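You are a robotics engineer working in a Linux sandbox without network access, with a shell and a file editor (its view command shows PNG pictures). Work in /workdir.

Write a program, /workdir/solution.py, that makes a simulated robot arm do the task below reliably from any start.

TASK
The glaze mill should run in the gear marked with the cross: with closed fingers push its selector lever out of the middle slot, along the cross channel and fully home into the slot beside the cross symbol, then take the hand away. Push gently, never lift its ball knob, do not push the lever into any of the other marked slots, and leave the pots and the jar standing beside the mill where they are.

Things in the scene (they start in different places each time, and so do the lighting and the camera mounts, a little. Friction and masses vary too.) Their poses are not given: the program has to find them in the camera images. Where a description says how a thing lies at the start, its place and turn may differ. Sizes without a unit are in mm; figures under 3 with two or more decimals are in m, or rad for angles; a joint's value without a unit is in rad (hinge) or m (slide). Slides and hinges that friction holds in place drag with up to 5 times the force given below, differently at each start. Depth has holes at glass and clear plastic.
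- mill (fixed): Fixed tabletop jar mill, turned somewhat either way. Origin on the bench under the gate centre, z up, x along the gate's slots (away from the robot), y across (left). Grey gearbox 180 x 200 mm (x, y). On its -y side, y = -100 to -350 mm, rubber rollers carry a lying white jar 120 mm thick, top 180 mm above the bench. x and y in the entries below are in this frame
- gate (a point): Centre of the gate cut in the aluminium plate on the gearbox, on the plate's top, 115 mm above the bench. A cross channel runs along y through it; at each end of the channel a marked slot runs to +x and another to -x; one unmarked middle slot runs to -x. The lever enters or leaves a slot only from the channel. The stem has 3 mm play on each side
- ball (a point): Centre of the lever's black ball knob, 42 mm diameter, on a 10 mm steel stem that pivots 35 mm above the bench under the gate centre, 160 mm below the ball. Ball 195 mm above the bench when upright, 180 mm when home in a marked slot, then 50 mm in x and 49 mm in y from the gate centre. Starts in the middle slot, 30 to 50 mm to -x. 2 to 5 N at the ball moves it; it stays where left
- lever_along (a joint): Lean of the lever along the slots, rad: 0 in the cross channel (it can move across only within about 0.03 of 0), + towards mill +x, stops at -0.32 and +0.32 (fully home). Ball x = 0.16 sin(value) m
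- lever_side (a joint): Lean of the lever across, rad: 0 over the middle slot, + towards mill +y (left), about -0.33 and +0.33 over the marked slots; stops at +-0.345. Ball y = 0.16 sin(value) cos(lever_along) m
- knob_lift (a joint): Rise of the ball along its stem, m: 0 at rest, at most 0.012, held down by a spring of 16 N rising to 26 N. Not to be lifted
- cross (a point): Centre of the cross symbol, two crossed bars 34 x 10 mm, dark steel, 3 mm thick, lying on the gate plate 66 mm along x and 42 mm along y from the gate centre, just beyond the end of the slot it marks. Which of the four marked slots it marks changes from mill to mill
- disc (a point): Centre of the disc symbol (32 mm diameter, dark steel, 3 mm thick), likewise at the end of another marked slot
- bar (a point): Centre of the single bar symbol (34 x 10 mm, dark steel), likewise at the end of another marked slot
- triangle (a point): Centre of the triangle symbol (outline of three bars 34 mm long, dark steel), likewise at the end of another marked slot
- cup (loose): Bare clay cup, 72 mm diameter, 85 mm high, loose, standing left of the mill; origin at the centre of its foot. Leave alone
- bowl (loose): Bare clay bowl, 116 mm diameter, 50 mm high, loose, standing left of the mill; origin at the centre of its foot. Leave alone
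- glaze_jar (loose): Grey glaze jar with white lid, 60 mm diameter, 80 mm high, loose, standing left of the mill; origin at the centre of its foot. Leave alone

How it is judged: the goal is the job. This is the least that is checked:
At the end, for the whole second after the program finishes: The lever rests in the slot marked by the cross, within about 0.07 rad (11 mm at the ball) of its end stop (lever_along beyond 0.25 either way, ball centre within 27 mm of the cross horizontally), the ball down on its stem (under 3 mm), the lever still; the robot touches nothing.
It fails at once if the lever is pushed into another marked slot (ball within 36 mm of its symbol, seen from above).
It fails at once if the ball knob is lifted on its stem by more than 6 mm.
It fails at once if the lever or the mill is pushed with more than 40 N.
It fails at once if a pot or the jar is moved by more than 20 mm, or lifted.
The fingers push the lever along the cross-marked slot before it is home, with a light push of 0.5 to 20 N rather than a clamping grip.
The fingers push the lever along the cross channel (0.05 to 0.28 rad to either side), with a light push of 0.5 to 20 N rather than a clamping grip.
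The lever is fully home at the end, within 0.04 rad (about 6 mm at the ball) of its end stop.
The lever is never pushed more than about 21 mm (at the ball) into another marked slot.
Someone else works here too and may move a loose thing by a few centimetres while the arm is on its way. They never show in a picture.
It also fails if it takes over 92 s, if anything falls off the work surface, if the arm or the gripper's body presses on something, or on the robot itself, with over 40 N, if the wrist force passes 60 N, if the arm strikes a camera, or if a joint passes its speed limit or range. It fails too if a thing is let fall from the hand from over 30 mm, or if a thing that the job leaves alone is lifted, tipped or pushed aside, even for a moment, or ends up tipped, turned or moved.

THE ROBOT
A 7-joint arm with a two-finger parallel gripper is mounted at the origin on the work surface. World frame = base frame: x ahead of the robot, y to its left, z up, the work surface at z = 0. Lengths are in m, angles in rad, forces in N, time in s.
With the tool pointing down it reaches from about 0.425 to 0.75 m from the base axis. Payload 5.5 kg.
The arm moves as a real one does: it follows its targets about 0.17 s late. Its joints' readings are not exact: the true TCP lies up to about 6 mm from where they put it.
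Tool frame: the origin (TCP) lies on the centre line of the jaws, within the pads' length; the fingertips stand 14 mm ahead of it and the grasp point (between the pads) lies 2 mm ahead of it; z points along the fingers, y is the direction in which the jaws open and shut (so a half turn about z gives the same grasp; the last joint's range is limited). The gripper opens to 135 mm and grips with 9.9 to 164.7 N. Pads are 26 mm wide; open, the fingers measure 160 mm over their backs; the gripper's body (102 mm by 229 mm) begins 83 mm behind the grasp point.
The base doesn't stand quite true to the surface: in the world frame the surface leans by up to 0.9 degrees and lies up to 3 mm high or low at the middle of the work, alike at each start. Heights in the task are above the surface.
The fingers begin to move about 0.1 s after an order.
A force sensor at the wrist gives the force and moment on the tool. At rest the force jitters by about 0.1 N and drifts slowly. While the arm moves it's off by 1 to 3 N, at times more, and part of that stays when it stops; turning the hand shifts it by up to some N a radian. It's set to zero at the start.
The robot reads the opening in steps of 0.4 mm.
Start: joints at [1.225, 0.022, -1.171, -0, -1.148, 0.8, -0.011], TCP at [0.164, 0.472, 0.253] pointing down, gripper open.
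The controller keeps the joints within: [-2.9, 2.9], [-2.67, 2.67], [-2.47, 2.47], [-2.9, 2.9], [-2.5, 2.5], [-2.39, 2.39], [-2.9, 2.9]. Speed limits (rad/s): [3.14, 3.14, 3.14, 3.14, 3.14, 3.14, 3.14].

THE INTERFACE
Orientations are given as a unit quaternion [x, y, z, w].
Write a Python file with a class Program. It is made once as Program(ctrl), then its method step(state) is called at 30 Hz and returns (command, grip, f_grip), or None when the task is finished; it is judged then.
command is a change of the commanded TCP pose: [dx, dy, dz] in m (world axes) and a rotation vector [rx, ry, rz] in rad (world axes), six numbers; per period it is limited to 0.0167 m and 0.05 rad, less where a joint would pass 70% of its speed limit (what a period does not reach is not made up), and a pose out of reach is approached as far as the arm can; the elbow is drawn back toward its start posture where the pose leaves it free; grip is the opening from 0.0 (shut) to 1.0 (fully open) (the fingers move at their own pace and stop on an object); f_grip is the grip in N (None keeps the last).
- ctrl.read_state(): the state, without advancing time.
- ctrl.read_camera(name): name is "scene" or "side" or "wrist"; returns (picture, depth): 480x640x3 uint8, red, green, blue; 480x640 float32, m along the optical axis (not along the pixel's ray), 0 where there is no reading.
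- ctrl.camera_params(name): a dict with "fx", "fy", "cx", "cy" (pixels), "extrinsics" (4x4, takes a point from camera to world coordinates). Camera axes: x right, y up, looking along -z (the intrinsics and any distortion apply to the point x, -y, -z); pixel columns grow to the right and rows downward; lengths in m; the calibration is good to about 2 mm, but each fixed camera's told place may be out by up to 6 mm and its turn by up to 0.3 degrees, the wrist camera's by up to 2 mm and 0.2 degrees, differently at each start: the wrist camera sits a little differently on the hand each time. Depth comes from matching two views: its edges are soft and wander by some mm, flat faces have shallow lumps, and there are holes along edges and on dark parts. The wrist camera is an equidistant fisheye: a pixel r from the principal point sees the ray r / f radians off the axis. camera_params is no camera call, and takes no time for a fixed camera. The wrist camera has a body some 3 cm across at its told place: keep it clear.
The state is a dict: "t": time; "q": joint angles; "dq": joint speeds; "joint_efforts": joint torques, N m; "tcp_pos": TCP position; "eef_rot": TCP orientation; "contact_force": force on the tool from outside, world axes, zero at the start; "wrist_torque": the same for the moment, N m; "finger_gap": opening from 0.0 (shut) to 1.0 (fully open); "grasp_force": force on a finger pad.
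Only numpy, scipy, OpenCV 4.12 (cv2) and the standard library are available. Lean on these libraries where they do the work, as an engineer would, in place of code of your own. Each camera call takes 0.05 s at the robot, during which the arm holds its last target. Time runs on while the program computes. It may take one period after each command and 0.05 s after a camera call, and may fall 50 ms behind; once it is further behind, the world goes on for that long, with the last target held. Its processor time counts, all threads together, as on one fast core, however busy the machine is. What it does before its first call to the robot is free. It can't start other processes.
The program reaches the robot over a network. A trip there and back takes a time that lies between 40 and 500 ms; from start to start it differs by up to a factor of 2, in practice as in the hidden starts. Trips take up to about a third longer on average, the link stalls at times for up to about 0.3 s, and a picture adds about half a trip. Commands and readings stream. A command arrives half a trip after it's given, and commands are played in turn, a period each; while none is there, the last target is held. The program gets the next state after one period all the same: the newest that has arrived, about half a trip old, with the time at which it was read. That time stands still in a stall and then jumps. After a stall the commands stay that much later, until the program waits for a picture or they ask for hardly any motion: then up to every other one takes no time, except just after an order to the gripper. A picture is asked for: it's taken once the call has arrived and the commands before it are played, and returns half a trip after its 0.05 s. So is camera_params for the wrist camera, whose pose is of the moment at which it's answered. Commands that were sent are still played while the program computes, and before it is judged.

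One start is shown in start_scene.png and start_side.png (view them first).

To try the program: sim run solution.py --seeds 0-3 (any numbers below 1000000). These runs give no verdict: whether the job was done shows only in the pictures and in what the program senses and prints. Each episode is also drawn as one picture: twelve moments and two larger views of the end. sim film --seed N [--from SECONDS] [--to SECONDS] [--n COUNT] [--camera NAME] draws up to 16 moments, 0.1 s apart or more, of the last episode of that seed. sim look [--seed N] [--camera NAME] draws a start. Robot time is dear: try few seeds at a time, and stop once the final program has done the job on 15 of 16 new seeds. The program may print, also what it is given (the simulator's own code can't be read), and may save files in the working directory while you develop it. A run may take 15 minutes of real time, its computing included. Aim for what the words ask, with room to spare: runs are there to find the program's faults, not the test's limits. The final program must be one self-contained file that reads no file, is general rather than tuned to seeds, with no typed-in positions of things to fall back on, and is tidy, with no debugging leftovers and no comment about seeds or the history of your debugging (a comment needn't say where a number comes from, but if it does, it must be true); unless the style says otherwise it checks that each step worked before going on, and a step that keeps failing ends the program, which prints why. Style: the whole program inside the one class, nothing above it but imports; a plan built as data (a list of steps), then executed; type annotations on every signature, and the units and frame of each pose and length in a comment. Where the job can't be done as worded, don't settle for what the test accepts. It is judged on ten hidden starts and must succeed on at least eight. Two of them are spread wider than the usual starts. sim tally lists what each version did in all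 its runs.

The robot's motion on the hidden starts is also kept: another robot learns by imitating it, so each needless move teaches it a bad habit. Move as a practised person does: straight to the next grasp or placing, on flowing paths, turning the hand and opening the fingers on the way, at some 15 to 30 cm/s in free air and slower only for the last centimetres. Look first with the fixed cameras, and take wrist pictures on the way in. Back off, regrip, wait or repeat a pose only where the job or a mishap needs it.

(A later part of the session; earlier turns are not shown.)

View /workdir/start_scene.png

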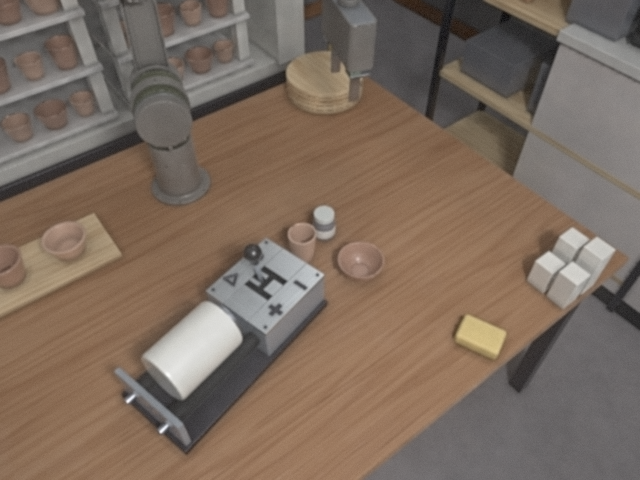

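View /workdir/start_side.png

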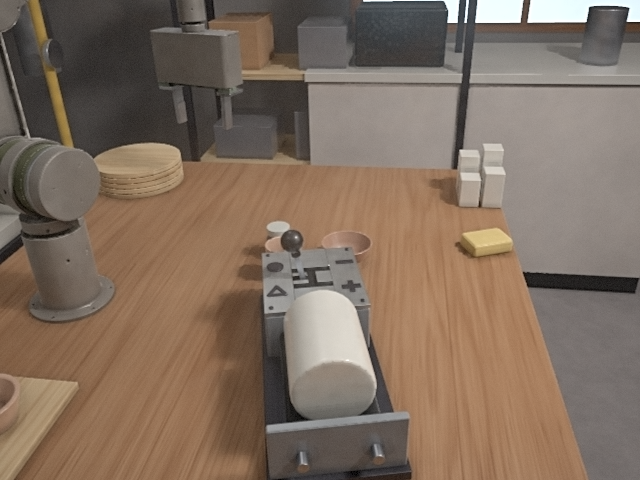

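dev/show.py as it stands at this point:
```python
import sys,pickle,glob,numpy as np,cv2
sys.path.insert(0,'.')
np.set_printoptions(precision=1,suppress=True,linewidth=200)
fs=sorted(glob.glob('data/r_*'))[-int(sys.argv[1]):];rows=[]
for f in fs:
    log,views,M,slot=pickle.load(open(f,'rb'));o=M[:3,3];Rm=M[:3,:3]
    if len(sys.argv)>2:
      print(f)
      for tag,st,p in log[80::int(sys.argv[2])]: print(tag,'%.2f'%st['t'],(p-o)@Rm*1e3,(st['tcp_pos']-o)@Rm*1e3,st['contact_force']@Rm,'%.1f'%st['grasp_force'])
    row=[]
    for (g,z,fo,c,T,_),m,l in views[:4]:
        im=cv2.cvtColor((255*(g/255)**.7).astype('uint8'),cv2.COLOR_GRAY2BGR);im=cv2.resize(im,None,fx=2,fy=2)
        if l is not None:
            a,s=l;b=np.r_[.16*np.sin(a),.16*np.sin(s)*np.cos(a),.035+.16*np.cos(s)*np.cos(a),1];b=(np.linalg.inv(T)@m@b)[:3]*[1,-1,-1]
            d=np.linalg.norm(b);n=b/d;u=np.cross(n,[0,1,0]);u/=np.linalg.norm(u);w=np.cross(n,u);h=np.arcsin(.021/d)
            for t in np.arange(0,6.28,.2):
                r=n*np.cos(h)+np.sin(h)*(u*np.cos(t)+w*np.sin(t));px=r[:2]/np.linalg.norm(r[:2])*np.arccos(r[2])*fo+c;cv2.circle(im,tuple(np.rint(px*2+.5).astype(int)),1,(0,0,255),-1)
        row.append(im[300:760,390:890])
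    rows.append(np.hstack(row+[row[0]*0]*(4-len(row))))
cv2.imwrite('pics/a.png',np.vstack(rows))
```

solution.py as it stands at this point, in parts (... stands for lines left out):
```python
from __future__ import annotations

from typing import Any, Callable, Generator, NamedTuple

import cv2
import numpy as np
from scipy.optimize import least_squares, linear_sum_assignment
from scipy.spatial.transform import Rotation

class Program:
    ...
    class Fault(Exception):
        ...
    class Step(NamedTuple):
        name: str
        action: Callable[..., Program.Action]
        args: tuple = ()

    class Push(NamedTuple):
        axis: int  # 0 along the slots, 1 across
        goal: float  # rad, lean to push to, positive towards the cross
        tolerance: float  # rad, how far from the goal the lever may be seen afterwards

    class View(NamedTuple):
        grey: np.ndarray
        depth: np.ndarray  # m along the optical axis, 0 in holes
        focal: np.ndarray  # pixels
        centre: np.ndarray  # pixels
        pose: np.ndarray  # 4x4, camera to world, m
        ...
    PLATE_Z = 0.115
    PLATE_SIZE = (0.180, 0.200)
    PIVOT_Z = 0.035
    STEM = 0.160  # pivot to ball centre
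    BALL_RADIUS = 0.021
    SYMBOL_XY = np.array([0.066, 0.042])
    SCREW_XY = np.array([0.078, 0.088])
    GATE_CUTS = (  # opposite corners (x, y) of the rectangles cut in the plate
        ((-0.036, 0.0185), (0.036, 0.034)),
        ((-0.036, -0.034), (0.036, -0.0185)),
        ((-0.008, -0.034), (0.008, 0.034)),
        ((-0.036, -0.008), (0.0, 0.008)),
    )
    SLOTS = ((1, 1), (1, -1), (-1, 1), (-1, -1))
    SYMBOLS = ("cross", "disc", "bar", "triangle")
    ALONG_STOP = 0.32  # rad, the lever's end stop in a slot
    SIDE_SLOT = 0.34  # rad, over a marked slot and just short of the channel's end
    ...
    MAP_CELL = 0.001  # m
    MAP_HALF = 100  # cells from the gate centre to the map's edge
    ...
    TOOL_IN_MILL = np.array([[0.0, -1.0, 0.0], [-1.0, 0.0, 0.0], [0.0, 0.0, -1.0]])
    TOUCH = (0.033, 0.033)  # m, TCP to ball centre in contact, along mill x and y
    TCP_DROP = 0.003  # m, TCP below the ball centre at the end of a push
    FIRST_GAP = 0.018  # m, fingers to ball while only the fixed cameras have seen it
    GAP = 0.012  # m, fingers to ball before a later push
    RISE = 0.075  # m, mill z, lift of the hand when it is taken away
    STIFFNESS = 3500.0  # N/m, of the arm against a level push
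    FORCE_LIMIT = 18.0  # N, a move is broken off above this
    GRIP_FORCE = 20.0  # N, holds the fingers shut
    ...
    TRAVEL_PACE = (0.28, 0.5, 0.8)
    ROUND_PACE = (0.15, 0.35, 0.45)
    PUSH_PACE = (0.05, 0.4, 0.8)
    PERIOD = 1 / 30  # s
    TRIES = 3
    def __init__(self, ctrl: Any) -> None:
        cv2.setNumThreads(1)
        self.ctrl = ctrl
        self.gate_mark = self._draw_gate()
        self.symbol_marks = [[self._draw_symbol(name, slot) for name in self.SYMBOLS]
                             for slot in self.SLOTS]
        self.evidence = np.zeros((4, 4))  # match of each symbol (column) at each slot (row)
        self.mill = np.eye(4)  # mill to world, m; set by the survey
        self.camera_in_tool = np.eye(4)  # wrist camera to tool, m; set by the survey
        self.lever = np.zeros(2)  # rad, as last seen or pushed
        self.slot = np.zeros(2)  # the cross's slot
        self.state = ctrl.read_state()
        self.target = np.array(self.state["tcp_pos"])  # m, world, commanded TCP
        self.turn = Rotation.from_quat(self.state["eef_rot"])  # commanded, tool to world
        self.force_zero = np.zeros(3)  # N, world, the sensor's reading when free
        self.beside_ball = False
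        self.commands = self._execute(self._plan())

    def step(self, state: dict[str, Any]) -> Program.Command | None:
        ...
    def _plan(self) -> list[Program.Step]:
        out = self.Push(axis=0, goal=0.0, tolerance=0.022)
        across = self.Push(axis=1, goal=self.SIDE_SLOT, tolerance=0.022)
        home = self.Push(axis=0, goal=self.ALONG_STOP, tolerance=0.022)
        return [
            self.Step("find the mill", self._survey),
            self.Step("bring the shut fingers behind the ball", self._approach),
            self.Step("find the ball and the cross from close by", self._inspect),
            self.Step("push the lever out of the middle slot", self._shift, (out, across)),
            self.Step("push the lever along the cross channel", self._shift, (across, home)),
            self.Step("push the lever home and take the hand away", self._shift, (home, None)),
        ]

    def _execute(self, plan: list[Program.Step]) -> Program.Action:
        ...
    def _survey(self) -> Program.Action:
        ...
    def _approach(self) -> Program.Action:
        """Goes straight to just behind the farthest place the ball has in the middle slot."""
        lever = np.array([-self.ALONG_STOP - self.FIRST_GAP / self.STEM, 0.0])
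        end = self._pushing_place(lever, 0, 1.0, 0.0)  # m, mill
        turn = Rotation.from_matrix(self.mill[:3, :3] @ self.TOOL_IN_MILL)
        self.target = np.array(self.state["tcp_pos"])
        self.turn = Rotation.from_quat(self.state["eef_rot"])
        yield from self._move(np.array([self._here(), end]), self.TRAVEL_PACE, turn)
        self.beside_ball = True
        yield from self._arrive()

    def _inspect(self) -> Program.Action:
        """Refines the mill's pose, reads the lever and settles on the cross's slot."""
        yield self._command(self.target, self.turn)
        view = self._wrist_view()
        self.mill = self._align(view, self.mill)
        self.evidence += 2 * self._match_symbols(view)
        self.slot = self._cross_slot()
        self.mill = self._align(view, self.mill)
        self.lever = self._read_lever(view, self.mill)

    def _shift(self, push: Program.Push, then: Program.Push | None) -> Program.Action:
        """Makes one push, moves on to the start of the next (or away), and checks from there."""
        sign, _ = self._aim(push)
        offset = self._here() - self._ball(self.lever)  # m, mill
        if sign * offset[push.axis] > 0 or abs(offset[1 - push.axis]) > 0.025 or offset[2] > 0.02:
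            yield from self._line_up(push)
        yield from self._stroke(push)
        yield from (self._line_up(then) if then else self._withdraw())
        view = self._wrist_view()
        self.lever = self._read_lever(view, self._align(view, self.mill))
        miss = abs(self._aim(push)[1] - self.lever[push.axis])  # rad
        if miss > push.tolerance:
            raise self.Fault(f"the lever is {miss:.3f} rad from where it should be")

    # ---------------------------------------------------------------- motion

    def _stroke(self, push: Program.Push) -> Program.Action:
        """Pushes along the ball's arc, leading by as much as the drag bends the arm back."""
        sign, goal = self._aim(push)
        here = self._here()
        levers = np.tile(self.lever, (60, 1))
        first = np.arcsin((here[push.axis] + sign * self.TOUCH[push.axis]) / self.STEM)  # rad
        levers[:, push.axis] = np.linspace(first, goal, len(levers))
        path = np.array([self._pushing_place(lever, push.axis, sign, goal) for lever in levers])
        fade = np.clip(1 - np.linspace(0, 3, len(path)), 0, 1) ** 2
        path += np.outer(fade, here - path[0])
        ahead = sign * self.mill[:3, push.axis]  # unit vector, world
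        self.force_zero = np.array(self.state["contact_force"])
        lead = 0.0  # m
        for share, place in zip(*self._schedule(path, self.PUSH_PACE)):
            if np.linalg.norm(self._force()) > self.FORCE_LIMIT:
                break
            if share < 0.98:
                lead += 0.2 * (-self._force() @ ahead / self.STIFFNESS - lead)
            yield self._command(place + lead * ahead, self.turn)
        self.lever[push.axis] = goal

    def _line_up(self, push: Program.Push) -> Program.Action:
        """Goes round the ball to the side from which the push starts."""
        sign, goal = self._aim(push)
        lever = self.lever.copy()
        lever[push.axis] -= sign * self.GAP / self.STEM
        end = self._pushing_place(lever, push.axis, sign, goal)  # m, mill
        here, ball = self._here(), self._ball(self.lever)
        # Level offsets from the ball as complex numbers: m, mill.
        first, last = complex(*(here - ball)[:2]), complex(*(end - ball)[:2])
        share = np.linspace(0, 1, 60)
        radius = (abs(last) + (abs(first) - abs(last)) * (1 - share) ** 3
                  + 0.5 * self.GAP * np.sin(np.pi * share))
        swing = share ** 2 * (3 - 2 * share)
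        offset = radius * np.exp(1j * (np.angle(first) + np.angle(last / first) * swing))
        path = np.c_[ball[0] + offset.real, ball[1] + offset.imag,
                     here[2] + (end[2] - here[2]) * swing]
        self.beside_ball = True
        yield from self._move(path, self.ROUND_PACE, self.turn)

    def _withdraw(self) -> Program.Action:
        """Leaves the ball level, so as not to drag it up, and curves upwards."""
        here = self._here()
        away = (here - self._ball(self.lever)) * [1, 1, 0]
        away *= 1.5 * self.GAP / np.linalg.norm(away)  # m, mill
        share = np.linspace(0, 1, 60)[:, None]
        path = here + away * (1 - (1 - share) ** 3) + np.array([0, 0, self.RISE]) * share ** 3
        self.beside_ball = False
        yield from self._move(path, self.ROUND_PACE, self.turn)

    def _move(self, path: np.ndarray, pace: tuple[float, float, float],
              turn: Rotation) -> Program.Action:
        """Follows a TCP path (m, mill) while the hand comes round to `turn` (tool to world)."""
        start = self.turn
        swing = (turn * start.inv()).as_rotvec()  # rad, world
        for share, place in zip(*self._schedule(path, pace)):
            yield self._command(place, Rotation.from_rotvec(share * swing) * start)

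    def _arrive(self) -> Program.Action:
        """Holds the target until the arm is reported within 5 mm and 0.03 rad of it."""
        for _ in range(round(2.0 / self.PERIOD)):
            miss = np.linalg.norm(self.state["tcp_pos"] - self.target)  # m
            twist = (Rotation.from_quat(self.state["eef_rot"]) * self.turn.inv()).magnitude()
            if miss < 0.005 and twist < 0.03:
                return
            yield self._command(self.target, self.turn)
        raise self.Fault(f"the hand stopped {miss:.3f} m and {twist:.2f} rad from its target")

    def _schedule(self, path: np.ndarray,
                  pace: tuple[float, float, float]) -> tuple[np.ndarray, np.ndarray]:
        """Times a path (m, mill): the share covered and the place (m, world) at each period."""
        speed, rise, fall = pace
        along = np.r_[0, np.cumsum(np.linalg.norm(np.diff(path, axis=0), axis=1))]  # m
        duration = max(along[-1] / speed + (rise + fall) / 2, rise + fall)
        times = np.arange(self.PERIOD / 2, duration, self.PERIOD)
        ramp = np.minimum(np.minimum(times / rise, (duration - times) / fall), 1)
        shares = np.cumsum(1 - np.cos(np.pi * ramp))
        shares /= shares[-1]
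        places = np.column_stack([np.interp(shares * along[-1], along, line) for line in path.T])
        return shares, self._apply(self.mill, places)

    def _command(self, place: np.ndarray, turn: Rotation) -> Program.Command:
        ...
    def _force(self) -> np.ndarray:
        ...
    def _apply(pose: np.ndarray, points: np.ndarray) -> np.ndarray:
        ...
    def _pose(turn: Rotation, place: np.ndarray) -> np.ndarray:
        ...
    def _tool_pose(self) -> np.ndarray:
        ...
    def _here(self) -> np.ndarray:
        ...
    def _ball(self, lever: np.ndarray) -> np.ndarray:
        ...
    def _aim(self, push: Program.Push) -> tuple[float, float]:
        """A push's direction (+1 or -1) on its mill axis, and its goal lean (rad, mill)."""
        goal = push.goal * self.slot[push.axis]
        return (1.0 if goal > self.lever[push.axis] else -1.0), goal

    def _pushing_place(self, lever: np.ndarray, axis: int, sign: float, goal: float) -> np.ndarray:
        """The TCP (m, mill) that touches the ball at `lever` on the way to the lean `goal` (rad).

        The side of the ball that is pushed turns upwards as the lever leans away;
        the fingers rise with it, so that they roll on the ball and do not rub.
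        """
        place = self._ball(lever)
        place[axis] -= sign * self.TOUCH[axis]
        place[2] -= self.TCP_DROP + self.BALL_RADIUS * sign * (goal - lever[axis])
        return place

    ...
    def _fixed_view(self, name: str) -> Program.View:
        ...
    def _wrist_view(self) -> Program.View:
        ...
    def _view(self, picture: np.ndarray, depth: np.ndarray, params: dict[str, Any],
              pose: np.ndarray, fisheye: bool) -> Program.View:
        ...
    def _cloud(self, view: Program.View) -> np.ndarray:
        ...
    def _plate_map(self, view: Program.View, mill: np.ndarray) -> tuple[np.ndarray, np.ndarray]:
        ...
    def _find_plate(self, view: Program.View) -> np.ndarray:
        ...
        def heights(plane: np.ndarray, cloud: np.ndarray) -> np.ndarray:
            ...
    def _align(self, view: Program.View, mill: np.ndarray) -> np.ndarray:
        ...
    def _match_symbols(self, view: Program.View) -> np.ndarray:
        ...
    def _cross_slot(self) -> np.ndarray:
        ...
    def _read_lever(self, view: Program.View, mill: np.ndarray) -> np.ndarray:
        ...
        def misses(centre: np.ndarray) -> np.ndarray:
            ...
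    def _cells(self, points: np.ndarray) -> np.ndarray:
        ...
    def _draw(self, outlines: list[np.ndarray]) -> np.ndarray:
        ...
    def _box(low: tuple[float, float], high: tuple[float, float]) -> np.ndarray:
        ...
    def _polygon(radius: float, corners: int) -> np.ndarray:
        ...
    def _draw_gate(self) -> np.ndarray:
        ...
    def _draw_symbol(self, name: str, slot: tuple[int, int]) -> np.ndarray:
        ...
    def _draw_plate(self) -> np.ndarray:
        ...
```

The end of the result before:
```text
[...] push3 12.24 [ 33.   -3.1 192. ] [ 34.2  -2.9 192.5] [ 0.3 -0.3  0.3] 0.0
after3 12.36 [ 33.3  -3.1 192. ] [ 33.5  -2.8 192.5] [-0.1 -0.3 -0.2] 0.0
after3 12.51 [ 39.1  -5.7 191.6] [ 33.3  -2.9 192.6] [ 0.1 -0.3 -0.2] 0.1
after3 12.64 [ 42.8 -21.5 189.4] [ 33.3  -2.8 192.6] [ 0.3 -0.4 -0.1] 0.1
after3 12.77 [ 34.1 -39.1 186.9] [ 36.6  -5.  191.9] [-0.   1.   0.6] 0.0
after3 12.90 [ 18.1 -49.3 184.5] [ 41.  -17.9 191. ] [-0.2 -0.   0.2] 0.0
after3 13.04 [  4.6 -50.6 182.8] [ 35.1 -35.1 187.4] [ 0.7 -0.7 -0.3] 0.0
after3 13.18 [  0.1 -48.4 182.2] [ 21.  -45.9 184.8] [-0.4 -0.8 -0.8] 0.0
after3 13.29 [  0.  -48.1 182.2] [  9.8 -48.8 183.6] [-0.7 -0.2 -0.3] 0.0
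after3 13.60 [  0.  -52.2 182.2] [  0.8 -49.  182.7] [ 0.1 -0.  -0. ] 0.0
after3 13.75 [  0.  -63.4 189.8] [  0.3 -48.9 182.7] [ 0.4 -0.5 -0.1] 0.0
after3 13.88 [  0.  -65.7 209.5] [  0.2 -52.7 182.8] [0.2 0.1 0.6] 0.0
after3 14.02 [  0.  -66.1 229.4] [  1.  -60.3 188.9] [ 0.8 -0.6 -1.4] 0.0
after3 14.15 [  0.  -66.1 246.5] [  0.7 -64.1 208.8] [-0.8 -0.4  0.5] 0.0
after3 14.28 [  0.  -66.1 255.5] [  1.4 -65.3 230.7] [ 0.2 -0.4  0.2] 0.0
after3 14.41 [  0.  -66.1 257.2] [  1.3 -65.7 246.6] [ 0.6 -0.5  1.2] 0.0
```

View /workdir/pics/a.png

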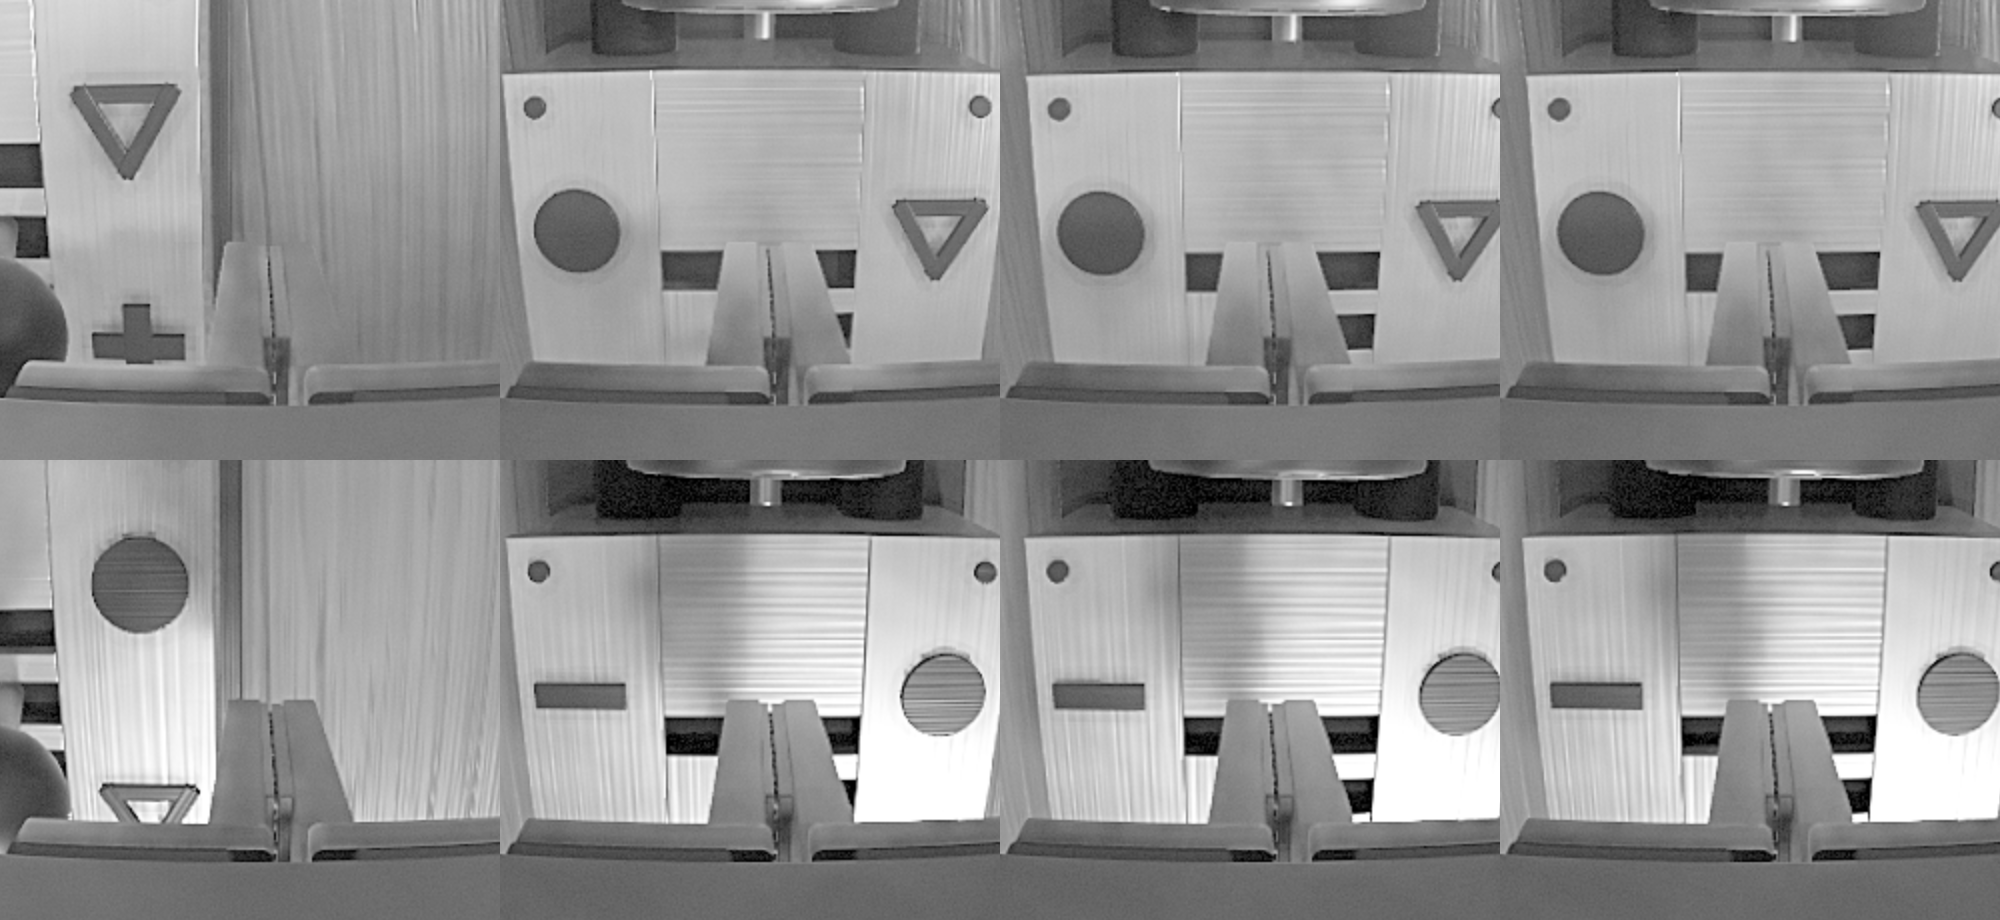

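```bash
cd /workdir; cat > dev/ed.py <<'E'
s=open('solution.py').read()
def rep(a,b):
    global s
    assert s.count(a)==1,a
    s=s.replace(a,b)
def between(a,b,new):
    global s
    i=s.index(a);j=s.index(b,i);s=s[:i]+new+s[j:]
rep("from typing import","from functools import partial\nfrom typing import")
rep('''        tolerance: float  # rad, how far from the goal the lever may be seen afterwards
''','''        window: tuple[float, float]  # rad, likewise: the leans that count as done

    class Pace(NamedTuple):
        top: float  # m/s
        rise: float  # s to speed up
        fall: float  # s to slow down
        first: float = 0.0  # m/s at the start
        last: float = 0.0  # m/s at the end
''')
between("    TOUCH =","    FIRST_GAP",'''    TOUCH = 0.033  # m, level distance from the TCP to the ball's centre in contact
    ROLL = 0.017  # m, mill z, rise of the fingers on the ball for each rad that they push it
''')
between("    # Paces:","    PERIOD",'''    TRAVEL_PACE = Pace(0.28, 0.5, 0.8)
    ROUND_PACE = Pace(0.15, 0.35, 0.45)
    PUSH_PACE = Pace(0.05, 0.3, 0.7)
''')
rep('''        self.lever = np.zeros(2)  # rad, as last seen or pushed
''','''        self.wrist_params: dict[str, Any] = {}  # set by the survey
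        self.lever = np.zeros(2)  # rad, as last seen or pushed
        self.lever_seen = False  # whether it has been seen since the last push
        self.extra: dict[Program.Push, float] = {}  # rad, mill, added to a push that missed
''')
between("        out = self.Push","        return [",'''        out = self.Push(axis=0, goal=0.0, window=(-0.022, 0.025))
        across = self.Push(axis=1, goal=self.SIDE_SLOT, window=(0.315, np.inf))
        home = self.Push(axis=0, goal=self.ALONG_STOP, window=(0.3, np.inf))
''')
between('''            self.Step("push the lever out''',"        ]\n",'''            self.Step("push the lever out of the middle slot", self._shift, (out, None)),
            self.Step("push the lever along the cross channel", self._shift,
                      (across, partial(self._line_up, home, self.ROUND_PACE))),
            self.Step("push the lever home and take the hand away", self._shift,
                      (home, self._withdraw)),
''')
between("        lever = np.array([-self.ALONG_STOP","        turn = Rotation.from_matrix",'''        behind = self.STEM * np.sin(self.ALONG_STOP) + self.TOUCH + self.FIRST_GAP
        end = np.array([-behind, 0, self.PIVOT_Z + self.STEM])  # m, mill
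''')
between("        self.lever = self._read_lever(view, self.mill)","    def _withdraw",'''        self.lever = self._read_lever(view, self.mill)
        self.lever_seen = True
        self.force_zero = np.array(self.ctrl.read_state()["contact_force"])

    def _shift(self, push: Program.Push,
               then: Callable[[], Program.Action] | None) -> Program.Action:
        """Makes one push and the move that follows it, and checks the lever from there.

        The wrist camera sees the ball whenever the fingers stand on its +x or -x side.
        A lever that could not be seen is looked for again, not pushed again.
        """
        if self.lever_seen:
            yield from self._stroke(push)
            if then:
                yield from then()
        view = self._wrist_view()
        self.lever = self._read_lever(view, self._align(view, self.mill))
        self.lever_seen = True
        lean = self.lever[push.axis]
        low, high = push.window
        if not low <= lean * self.slot[push.axis] <= high:
            miss = push.goal * self.slot[push.axis] - lean  # rad
            self.extra[push] = np.clip(miss, -0.015, 0.015)
            raise self.Fault(f"the lever is {abs(miss):.3f} rad from where it should be")

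    # ---------------------------------------------------------------- motion

    def _stroke(self, push: Program.Push) -> Program.Action:
        """Pushes along the ball's arc, leading by as much as the drag bends the arm back.

        Fingers that are not yet behind the ball go round it and run on into the push.
        """
        sign, goal = self._aim(push)
        pace = self.PUSH_PACE
        offset = self._here() - self._ball(self.lever)  # m, mill
        if -sign * offset[push.axis] < abs(offset[1 - push.axis]) or not self.beside_ball:
            yield from self._line_up(push, self.ROUND_PACE._replace(last=pace.top))
            pace = pace._replace(first=pace.top)
        path = self._stroke_path(push.axis, sign, goal)
        ahead = sign * self.mill[:3, push.axis]  # unit vector, world
        lead = 0.0  # m
        for share, place in zip(*self._schedule(path, pace)):
            if np.linalg.norm(self._force()) > self.FORCE_LIMIT:
                yield from self._ease_off()
                break
            if share < 0.98:
                lead += 0.2 * (-self._force() @ ahead / self.STIFFNESS - lead)
            yield self._command(place + lead * ahead, self.turn)
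        self.lever[push.axis] = self._touching_lean(push.axis, sign)
        self.lever_seen = False

    def _stroke_path(self, axis: int, sign: float, goal: float) -> np.ndarray:
        """The TCP path (m, mill) to the lean `goal` (rad); it joins the arc before the ball."""
        levers = np.tile(self.lever, (60, 1))
        levers[:, axis] = np.linspace(self._touching_lean(axis, sign), goal, len(levers))
        path = np.array([self._pushing_place(lever, axis, sign, goal) for lever in levers])
        free = max(sign * (self.lever[axis] - levers[0, axis]), 0.01)  # rad before contact
        share = np.minimum(np.abs(levers[:, axis] - levers[0, axis]) / free, 1)
        return path + np.outer((1 - share) ** 2, self._here() - path[0])

    def _ease_off(self) -> Program.Action:
        """Takes the load off a stuck lever by drawing the target back to where the hand is."""
        for place in np.linspace(self.target, self.state["tcp_pos"], 4)[1:]:  # m, world
            yield self._command(place, self.turn)

    def _line_up(self, push: Program.Push, pace: Program.Pace) -> Program.Action:
        """Goes round the ball to the side from which the push starts."""
        sign, goal = self._aim(push)
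        end = self._pushing_place(self.lever, push.axis, sign, goal)  # m, mill
        end[push.axis] -= sign * self.GAP
        here, ball = self._here(), self._ball(self.lever)
        # Level offsets from the ball as complex numbers: m, mill.
        first, last = complex(*(here - ball)[:2]), complex(*(end - ball)[:2])
        share = np.linspace(0, 1, 60)
        radius = (abs(last) + (abs(first) - abs(last)) * (1 - share) ** 3
                  + 0.7 * self.GAP * np.sin(np.pi * share))
        swing = share ** 3 * (10 - 15 * share + 6 * share ** 2)
        offset = radius * np.exp(1j * (np.angle(first) + np.angle(last / first) * swing))
        path = np.c_[ball[0] + offset.real, ball[1] + offset.imag,
                     here[2] + (end[2] - here[2]) * swing]
        self.beside_ball = True
        yield from self._move(path, pace, self.turn)

''')
rep('''    def _move(self, path: np.ndarray, pace: tuple[float, float, float],
              turn: Rotation) -> Program.Action:''','''    def _move(self, path: np.ndarray, pace: Program.Pace, turn: Rotation) -> Program.Action:''')
between("    def _schedule","        places = np.column",'''    def _schedule(self, path: np.ndarray, pace: Program.Pace) -> tuple[np.ndarray, np.ndarray]:
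        """Times a path (m, mill): the share covered and the place (m, world) at each period."""
        top, rise, fall, first, last = pace
        along = np.r_[0, np.cumsum(np.linalg.norm(np.diff(path, axis=0), axis=1))]  # m
        ramps = ((first + top) * rise + (last + top) * fall) / 2  # m
        duration = rise + fall + max(along[-1] - ramps, 0) / top
        times = np.arange(self.PERIOD / 2, duration, self.PERIOD)
        early = np.cos(np.pi / 2 * np.minimum(times / rise, 1)) ** 2
        late = np.cos(np.pi / 2 * np.minimum((duration - times) / fall, 1)) ** 2
        shares = np.cumsum(top + (first - top) * early + (last - top) * late)
        shares /= shares[-1]
''')
rep('''        goal = push.goal * self.slot[push.axis]
        return (1.0 if goal > self.lever[push.axis] else -1.0), goal
''','''        goal = push.goal * self.slot[push.axis] + self.extra.get(push, 0.0)
        return (1.0 if goal > self.lever[push.axis] else -1.0), goal

    def _touching_lean(self, axis: int, sign: float) -> float:
        """The lean (rad) at which the ball would touch the fingers where they are now."""
        return np.arcsin((self._here()[axis] + sign * self.TOUCH) / self.STEM)
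''')
rep("self.TOUCH[axis]","self.TOUCH")
rep("window=(-0.022, 0.025)","window=(-0.024, 0.024)")
open('solution.py','w').write(s)
E
python3 dev/ed.py; sed -i 's/im\[300:760,390:890\]/im[330:730,300:900]/; s/),1,(0,0,255),-1)/),2,(0,0,255),-1)/' dev/show.py
cat solution.py dev/tail.py > dev/logged.py; sim run dev/logged.py --seeds 3-4; python3 dev/show.py 2 5
```

View /workdir/pics/a.png

```text
seed 3: stopped at 3.53 s: the program stopped with an error, or used up its computing time (3.53 s, 0.05 s of it while the program computed)
  peaks (forces smoothed over 0.04 s; joint_speed as a share of its limit): {'wrist_N': 1.24, 'joint_speed': 0.31}
  printed:
    Traceback (most recent call last):
      File "/workdir/dev/logged.py", line 584, in step
        r=super().step(st); s.log.append((s.tag,st,s.target.copy()))
      File "/workdir/dev/logged.py", line 120, in step
        return next(self.commands, None)
      File "/workdir/dev/logged.py", line 143, in _execute
        yield from step.action(*step.args)
      File "/workdir/dev/logged.py", line 196, in _shift
        yield from self._stroke(push)
      File "/workdir/dev/logged.py", line 591, in _stroke
        s.n+=1;s.tag='push%d'%s.n; yield from super()._stroke(p); s.tag='after%d'%s.n
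                                   ^^^^^^^^^^^^^^^^^^^^^^^^^^^^^
      File "/workdir/dev/logged.py", line 222, in _stroke
        path = self._stroke_path(push.axis, sign, goal)
      File "/workdir/dev/logged.py", line 239, in _stroke_path
        path = np.array([self._pushing_place(lever, axis, sign, goal) for lever in levers])
                         ~~~~~~~~~~~~~~~~~~~^^^^^^^^^^^^^^^^^^^^^^^^^
      File "/workdir/dev/logged.py", line 364, in _pushing_place
        place[2] -= self.TCP_DROP + self.BALL_RADIUS * sign * (goal - lever[axis])
                    ^^^^^^^^^^^^^
    AttributeError: 'Program' object has no attribute 'TCP_DROP'
    t 3.2 lever [-289.9  -10.1] dmill [-0.  0.  0.]
seed 4: stopped at 3.47 s: the program stopped with an error, or used up its computing time (3.47 s, 0.12 s of it while the program computed)
  peaks (forces smoothed over 0.04 s; joint_speed as a share of its limit): {'wrist_N': 1.35, 'joint_speed': 0.27}
  printed:
    Traceback (most recent call last):
      File "/workdir/dev/logged.py", line 584, in step
        r=super().step(st); s.log.append((s.tag,st,s.target.copy()))
      File "/workdir/dev/logged.py", line 120, in step
        return next(self.commands, None)
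      File "/workdir/dev/logged.py", line 143, in _execute
        yield from step.action(*step.args)
      File "/workdir/dev/logged.py", line 196, in _shift
        yield from self._stroke(push)
      File "/workdir/dev/logged.py", line 591, in _stroke
        s.n+=1;s.tag='push%d'%s.n; yield from super()._stroke(p); s.tag='after%d'%s.n
                                   ^^^^^^^^^^^^^^^^^^^^^^^^^^^^^
      File "/workdir/dev/logged.py", line 222, in _stroke
        path = self._stroke_path(push.axis, sign, goal)
      File "/workdir/dev/logged.py", line 239, in _stroke_path
        path = np.array([self._pushing_place(lever, axis, sign, goal) for lever in levers])
                         ~~~~~~~~~~~~~~~~~~~^^^^^^^^^^^^^^^^^^^^^^^^^
      File "/workdir/dev/logged.py", line 364, in _pushing_place
        place[2] -= self.TCP_DROP + self.BALL_RADIUS * sign * (goal - lever[axis])
                    ^^^^^^^^^^^^^
    AttributeError: 'Program' object has no attribute 'TCP_DROP'
    t 3.1 lever [-248.5  -17.6] dmill [ 0. -0.  0.]
seed 3 drawn, picture: /workdir/pics/film_15_3.png
seed 4 drawn, picture: /workdir/pics/film_15_4.png
2 run
data/r_1799215814472690971.pkl
push1 3.41 [-111.7   -2.2  168.8] [-112.    -2.   169.2] [1.  0.3 0.3] 0.0
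push1 3.58 [-109.3   -2.2  168.9] [-111.7   -1.9  169.3] [1.  0.1 0.3] 0.0
push1 3.74 [-102.1   -2.2  170. ] [-111.    -1.8  169.3] [0.4 0.2 0.2] 0.0
push1 3.92 [-94.   -2.2 172.4] [-105.6   -1.5  169.7] [-0.3  0.5 -0.5] 0.0
push1 3.97 [-86.3  -2.3 175.7] [-102.8   -1.4  170.1] [ 0.1 -0.4 -0.5] 0.0
push1 4.25 [-78.9  -2.3 179.2] [-94.   -1.8 172.5] [ 0.9 -0.  -0.1] 0.0
push1 4.42 [-71.1  -2.4 182.4] [-91.4  -1.9 173.8] [0.  0.2 0.1] 0.0
push1 4.56 [-63.3  -2.4 185.2] [-85.8  -1.9 176.4] [ 0.1  0.8 -0.5] 0.0
push1 4.75 [-55.4  -2.4 187.5] [-77.5  -2.  180.2] [ 0.7 -0.2  0.5] 0.0
push1 4.91 [-47.   -2.4 189.5] [-71.5  -2.3 182.7] [-3.7  0.5 -3.9] 2.0
push1 5.08 [-39.4  -2.4 190.9] [-63.   -2.2 185.6] [-3.9  1.4 -3.5] 2.1
push1 5.25 [-34.6  -2.4 191.6] [-54.6  -2.2 188. ] [-3.8 -0.1 -4.1] 2.1
push1 5.41 [-32.4  -2.4 191.9] [-46.3  -2.2 190. ] [-3.9  0.1 -4.3] 2.1
push1 5.58 [-32.1  -2.4 192. ] [-39.   -2.2 191.3] [-3.6  0.2 -4.2] 2.1
after1 5.75 [-34.2  -2.7 191.9] [-34.5  -2.2 192.1] [-3.9 -0.2 -4.3] 2.1
after1 5.92 [-42.8 -15.6 190.1] [-32.6  -2.2 192.4] [-4.3 -0.5 -4.2] 2.2
after1 6.08 [-34.3 -38.1 187. ] [-32.3  -2.2 192.4] [-4.2 -0.5 -4.1] 2.2
after1 6.25 [-14.2 -49.6 184.1] [-36.8  -8.4 192.6] [-0.3  1.4  0.7] 0.0
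after1 6.41 [ -1.3 -48.8 182.5] [-37.  -26.7 190.5] [ 1.9  0.2 -0.2] 0.0
after1 6.58 [  0.  -47.4 182.3] [-24.7 -43.1 185.9] [-0.2 -0.2 -1. ] 0.0
after1 7.03 [  3.2 -49.6 182.7] [ -0.  -47.6 182.8] [ 0.3 -0.2  0.1] 0.0
after1 7.20 [ 22.3 -47.6 184.6] [  0.5 -47.6 182.9] [ 0.2 -0.2 -0. ] 0.0
after1 7.36 [ 41.3 -32.  186.9] [  7.5 -47.7 183.8] [-0.  -0.4  0.1] 0.0
after1 7.53 [ 47.9 -11.6 189. ] [ 27.2 -44.8 185.8] [ 0.9 -0.7  0.2] 0.0
after1 7.70 [ 45.6  -2.6 189.9] [ 42.5 -30.1 187.8] [1.9 0.1 0.3] 0.0
push2 7.87 [ 44.9  -2.4 190. ] [ 46.7 -11.9 189.5] [1.7 1.2 0.6] 0.0
push2 8.03 [ 44.   -2.4 190.2] [ 45.9  -3.5 190.1] [0.5 0.9 0.1] 0.0
push2 8.20 [ 41.2  -2.4 190.7] [ 45.6  -1.9 190.1] [ 0.7  0.2 -0.2] 0.0
push2 8.38 [ 38.   -2.4 191.3] [ 45.5  -1.5 190.1] [ 0.6  0.4 -0.2] 0.0
push2 8.53 [ 35.5  -2.4 191.7] [ 41.8  -1.6 191.5] [-0.1 -0.2 -0.5] 0.0
push2 8.70 [ 33.9  -2.4 191.9] [ 37.2  -1.7 192. ] [ 0.7 -0.  -0.1] 0.0
push2 8.87 [ 33.3  -2.4 192. ] [ 35.2  -1.7 192.3] [ 0.4 -0.2  0. ] 0.0
after2 9.03 [ 33.3  -2.4 192. ] [ 33.9  -1.7 192.5] [ 0.6 -0.1  0.1] 0.0
after2 9.18 [ 39.3  -5.1 191.6] [ 33.4  -1.7 192.5] [0.3 0.1 0.3] 0.0
after2 9.37 [ 41.7 -25.7 188.8] [ 33.3  -1.7 192.5] [0.4 0.6 0.4] 0.0
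after2 9.52 [ 26.5 -44.7 185.8] [ 37.   -5.2 192. ] [1.2 1.1 0.3] 0.0
after2 9.70 [  7.1 -50.2 183.2] [ 39.2 -26.1 189.4] [ 1.2 -0.5  0.2] 0.0
after2 9.87 [  0.1 -47.7 182.3] [ 25.2 -43.3 185.5] [-0.1 -1.4  0.3] 0.0
after2 10.32 [  0.4 -48.2 182.4] [  1.  -48.8 182.8] [ 0.3 -0.1 -0.1] 0.0
after2 10.48 [ 13.3 -50.  183.6] [  0.5 -48.8 182.8] [ 0.2 -0.1  0.3] 0.0
after2 10.67 [ 34.9 -39.6 186. ] [  0.9 -48.8 183. ] [-0.6 -0.2  0.3] 0.0
after2 10.84 [ 47.  -19.2 188.3] [ 17.6 -47.5 185.1] [ 0.2 -1.5 -0.1] 0.0
after2 11.00 [ 46.8  -4.5 189.7] [ 35.5 -37.5 187.1] [1.2 0.1 0.3] 0.0
after2 11.17 [ 45.   -2.4 190. ] [ 45.5 -18.9 189.1] [1.  0.3 0.5] 0.0
push3 11.33 [ 44.6  -2.4 190. ] [ 46.   -6.  190.2] [ 0.2  0.3 -0.1] 0.0
push3 11.49 [ 42.3  -2.4 190.5] [ 45.3  -2.9 190.5] [ 0.6  0.2 -0.1] 0.0
push3 11.66 [ 39.1  -2.4 191.1] [ 45.1  -2.3 190.5] [ 0.6  0.3 -0.2] 0.0
push3 11.83 [ 36.1  -2.4 191.5] [ 44.8  -2.  190.8] [ 0.8 -0.1 -0.2] 0.0
push3 12.00 [ 34.1  -2.4 191.8] [ 38.6  -2.4 191.5] [ 0.8 -0.6  0.1] 0.0
push3 12.17 [ 33.2  -2.4 192. ] [ 35.7  -2.4 192.1] [0.6 0.3 0.2] 0.0
push3 12.30 [ 33.   -2.4 192. ] [ 34.3  -2.3 192.4] [ 0.5 -0.1 -0.2] 0.0
after3 12.50 [ 35.2  -2.7 191.9] [ 33.4  -2.3 192.5] [0.5 0.2 0.1] 0.0
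after3 12.66 [ 43.1 -16.  190.1] [ 33.2  -2.3 192.5] [0.4 0.5 0. ] 0.0
after3 12.82 [ 34.2 -38.3 187. ] [ 34.1  -2.5 192.4] [0.  1.9 0.2] 0.0
after3 13.00 [ 14.  -49.7 184.1] [ 40.8 -17.8 191.3] [1.4 1.  0.8] 0.0
after3 13.17 [  1.2 -48.8 182.5] [ 32.3 -37.8 186.6] [ 1.6 -0.7 -0.5] 0.0
after3 13.33 [ -0.  -47.4 182.3] [ 14.5 -47.5 184.1] [-1.1 -0.1  0.4] 0.0
after3 13.72 [ -0.  -54.2 182.6] [  0.8 -48.8 182.9] [0.4 0.4 0.2] 0.0
after3 13.89 [ -0.  -64.4 199.6] [  0.4 -48.9 182.9] [0.8 0.4 0. ] 0.0
after3 14.05 [ -0.  -65.3 224.6] [  0.1 -54.4 183.5] [ 0.3  0.3 -1. ] 0.0
after3 14.22 [ -0.  -65.4 246.7] [  0.4 -62.1 200. ] [ 0.2 -0.2 -0.9] 0.0
after3 14.38 [ -0.  -65.4 256.6] [  1.2 -64.4 227.2] [ 0.1 -0.2  0.5] 0.0
data/r_1799215814487622242.pkl
 3.23 [-106.6   -5.3  169. ] [-111.2   -4.5  169.6] [ 0.7 -1.   0.6] 0.0
push1 3.62 [-105.5   -5.   169.2] [-106.5   -5.   169.5] [-0.2 -0.3  0. ] 0.0
push1 3.78 [-100.1   -4.1  170.7] [-106.    -4.9  169.5] [-0.4 -0.8 -0.3] 0.0
push1 3.95 [-92.3  -3.3 173.3] [-103.    -4.5  170.1] [-1.  -0.4  0.1] 0.0
push1 4.12 [-84.7  -3.  176.5] [-95.8  -3.7 171.7] [ 0.  -0.2  0.1] 0.0
push1 4.28 [-77.1  -3.  179.9] [-90.2  -3.2 174.2] [-0.1 -0.4  0.2] 0.0
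push1 4.45 [-69.4  -3.1 183. ] [-83.3  -2.4 177.4] [0.2 0.6 0.6] 0.0
push1 4.60 [-61.5  -3.1 185.7] [-76.8  -2.3 180.4] [ 0.2 -0.4  0. ] 0.0
push1 4.78 [-53.3  -3.1 188. ] [-69.2  -2.6 183.5] [-2.6 -0.2 -1.9] 1.2
push1 4.94 [-44.4  -3.1 189.8] [-62.6  -2.8 185.6] [-5.3  0.6 -2.6] 2.4
push1 5.12 [-37.7  -3.1 191.1] [-52.9  -2.8 188.3] [-4.5  0.6 -3.4] 2.3
push1 5.28 [-33.6  -3.1 191.7] [-44.2  -2.9 190.2] [-4.3 -0.1 -4.3] 2.2
push1 5.43 [-31.9  -3.1 191.9] [-38.2  -2.8 191.4] [-4.5 -0.2 -4.4] 2.3
push1 5.62 [-31.7  -3.1 192. ] [-33.8  -2.8 192.2] [-4.4 -0.5 -4.9] 2.3
after1 5.78 [-35.7  -4.  191.8] [-32.1  -2.8 192.4] [-4.5 -0.3 -4.1] 2.3
after1 5.95 [-42.5 -21.  189.5] [-31.9  -2.8 192.5] [-4.8 -0.3 -4.1] 2.3
after1 6.10 [-30.8 -42.2 186.3] [-35.5  -7.6 192.8] [-0.7  0.9  0.5] 0.0
after1 6.28 [-10.6 -50.8 183.5] [-37.2 -27.9 190.8] [ 0.3 -0.3  1.1] 0.0
after1 6.44 [ -0.4 -48.9 182.2] [-25.3 -43.6 186. ] [ 0.2 -0.5 -0.8] 0.0
after1 6.61 [  0.  -48.1 182.2] [ -7.6 -49.1 183.7] [ 0.6 -0.5 -0.9] 0.0
after1 6.96 [  5.9 -50.8 182.8] [  0.  -49.1 182.7] [ 0.1 -0.2 -0.1] 0.0
after1 7.12 [ 26.8 -46.1 184.9] [  1.9 -49.1 183. ] [-1.1 -0.7  0.1] 0.0
after1 7.29 [ 43.8 -28.5 187.3] [ 15.1 -49.1 184.5] [-0.3 -0.6 -0. ] 0.0
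after1 7.46 [ 47.7  -9.4 189.3] [ 33.6 -41.3 186.5] [ 1.1 -1.7  0.2] 0.0
after1 7.62 [ 45.2  -3.2 189.9] [ 44.9 -23.8 188.4] [ 0.7 -1.1 -0.4] 0.0
push2 7.79 [ 45.   -3.1 190. ] [ 46.4  -8.  190. ] [-0.3  0.5  0.9] 0.0
push2 7.96 [ 43.6  -3.1 190.3] [ 46.   -3.5 190. ] [-0.2  0.  -0.3] 0.0
push2 8.10 [ 40.5  -3.1 190.8] [ 46.   -2.9 190. ] [ 0.2 -0.   0.1] 0.0
push2 8.29 [ 37.4  -3.1 191.4] [ 44.8  -2.8 191.2] [ 0.3 -0.1  0.1] 0.0
push2 8.45 [ 34.9  -3.1 191.7] [ 40.8  -2.9 191.6] [ 0.5  0.  -0.1] 0.0
push2 8.62 [ 33.6  -3.1 191.9] [ 37.6  -2.9 192. ] [ 0.3 -0.1  0. ] 0.0
push2 8.79 [ 33.1  -3.1 192. ] [ 35.3  -2.9 192.3] [ 0.1 -0.3  0.2] 0.0
after2 8.96 [ 33.4  -3.1 192. ] [ 33.9  -2.8 192.5] [-0.1 -0.3  0.2] 0.0
after2 9.11 [ 41.1  -8.5 191.2] [ 33.3  -2.9 192.5] [0.2 0.  0.1] 0.0
after2 9.28 [ 39.8 -31.  188.2] [ 33.7  -2.9 192.5] [ 0.2 -0.2  0.5] 0.0
after2 9.46 [ 22.3 -47.7 185.1] [ 41.2 -12.5 191. ] [ 0.3 -0.4 -0.2] 0.0
after2 9.62 [  4.6 -50.6 182.8] [ 43.1 -23.7 190.2] [2.6 0.6 2.3] 0.0
after2 9.78 [  0.  -48.2 182.2] [ 31.4 -39.3 186.5] [ 0.7 -1.5 -0.1] 0.0
after2 10.31 [  1.4 -49.6 182.3] [  0.6 -49.1 182.7] [ 0.3 -0.4  0. ] 0.0
after2 10.47 [ 17.7 -49.8 184. ] [  0.4 -49.2 182.7] [ 0.4 -0.2  0. ] 0.0
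after2 10.63 [ 38.3 -36.7 186.4] [  5.3 -49.1 183.3] [-0.4  0.1 -0.1] 0.0
after2 10.81 [ 47.7 -15.9 188.6] [ 25.6 -46.  185.8] [ 1.  -0.6 -0.6] 0.0
after2 10.97 [ 46.2  -4.  189.9] [ 41.5 -30.6 188. ] [ 0.9 -0.2  0.7] 0.0
push3 11.13 [ 45.   -3.1 189.9] [ 46.4 -13.2 189.6] [0.4 0.6 0.2] 0.0
push3 11.31 [ 44.3  -3.1 190.1] [ 45.7  -4.5 190.2] [ 0.2  0.5 -0.4] 0.0
push3 11.47 [ 41.7  -3.1 190.6] [ 45.5  -3.1 190.2] [-0.1 -0.  -0.1] 0.0
push3 11.64 [ 38.5  -3.1 191.2] [ 45.4  -2.8 190.2] [ 0.1 -0.1  0.1] 0.0
push3 11.77 [ 35.7  -3.1 191.6] [ 44.   -2.7 191.3] [-0.1 -0.5 -0. ] 0.0
push3 11.97 [ 33.9  -3.1 191.9] [ 36.6  -3.  192. ] [-0.  -0.   0.5] 0.0
push3 12.14 [ 33.2  -3.1 192. ] [ 35.1  -2.9 192.3] [ 0.2 -0.3  0.2] 0.0
push3 12.30 [ 33.   -3.1 192. ] [ 33.8  -2.8 192.5] [-0.2 -0.2 -0. ] 0.0
after3 12.47 [ 37.   -4.1 191.8] [ 33.3  -2.9 192.5] [ 0.5 -0.2 -0.2] 0.1
after3 12.64 [ 42.8 -21.5 189.4] [ 33.3  -2.8 192.6] [ 0.3 -0.4 -0.1] 0.1
after3 12.81 [ 30.6 -42.5 186.3] [ 39.   -8.  191.6] [1.1 0.9 0. ] 0.0
after3 12.97 [ 10.4 -50.8 183.5] [ 39.7 -27.2 189.5] [ 0.8 -0.6 -0.5] 0.0
after3 13.14 [  0.4 -48.9 182.2] [ 24.8 -44.  185.3] [-0.2 -0.4 -0.3] 0.0
after3 13.29 [  0.  -48.1 182.2] [  9.8 -48.8 183.6] [-0.7 -0.2 -0.3] 0.0
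after3 13.64 [  0.  -54.9 182.4] [  0.6 -48.9 182.7] [ 0.2 -0.4 -0. ] 0.0
after3 13.81 [  0.  -65.1 199.5] [  0.2 -49.4 182.7] [ 0.4  0.5 -0.3] 0.0
after3 13.98 [  0.  -66.  224.5] [  0.8 -58.6 185.5] [ 0.9 -0.8 -2.1] 0.0
after3 14.15 [  0.  -66.1 246.5] [  0.7 -64.1 208.8] [-0.8 -0.4  0.5] 0.0
after3 14.30 [  0.  -66.1 256.4] [  1.5 -65.4 233.3] [0.9 0.  0.4] 0.0
```

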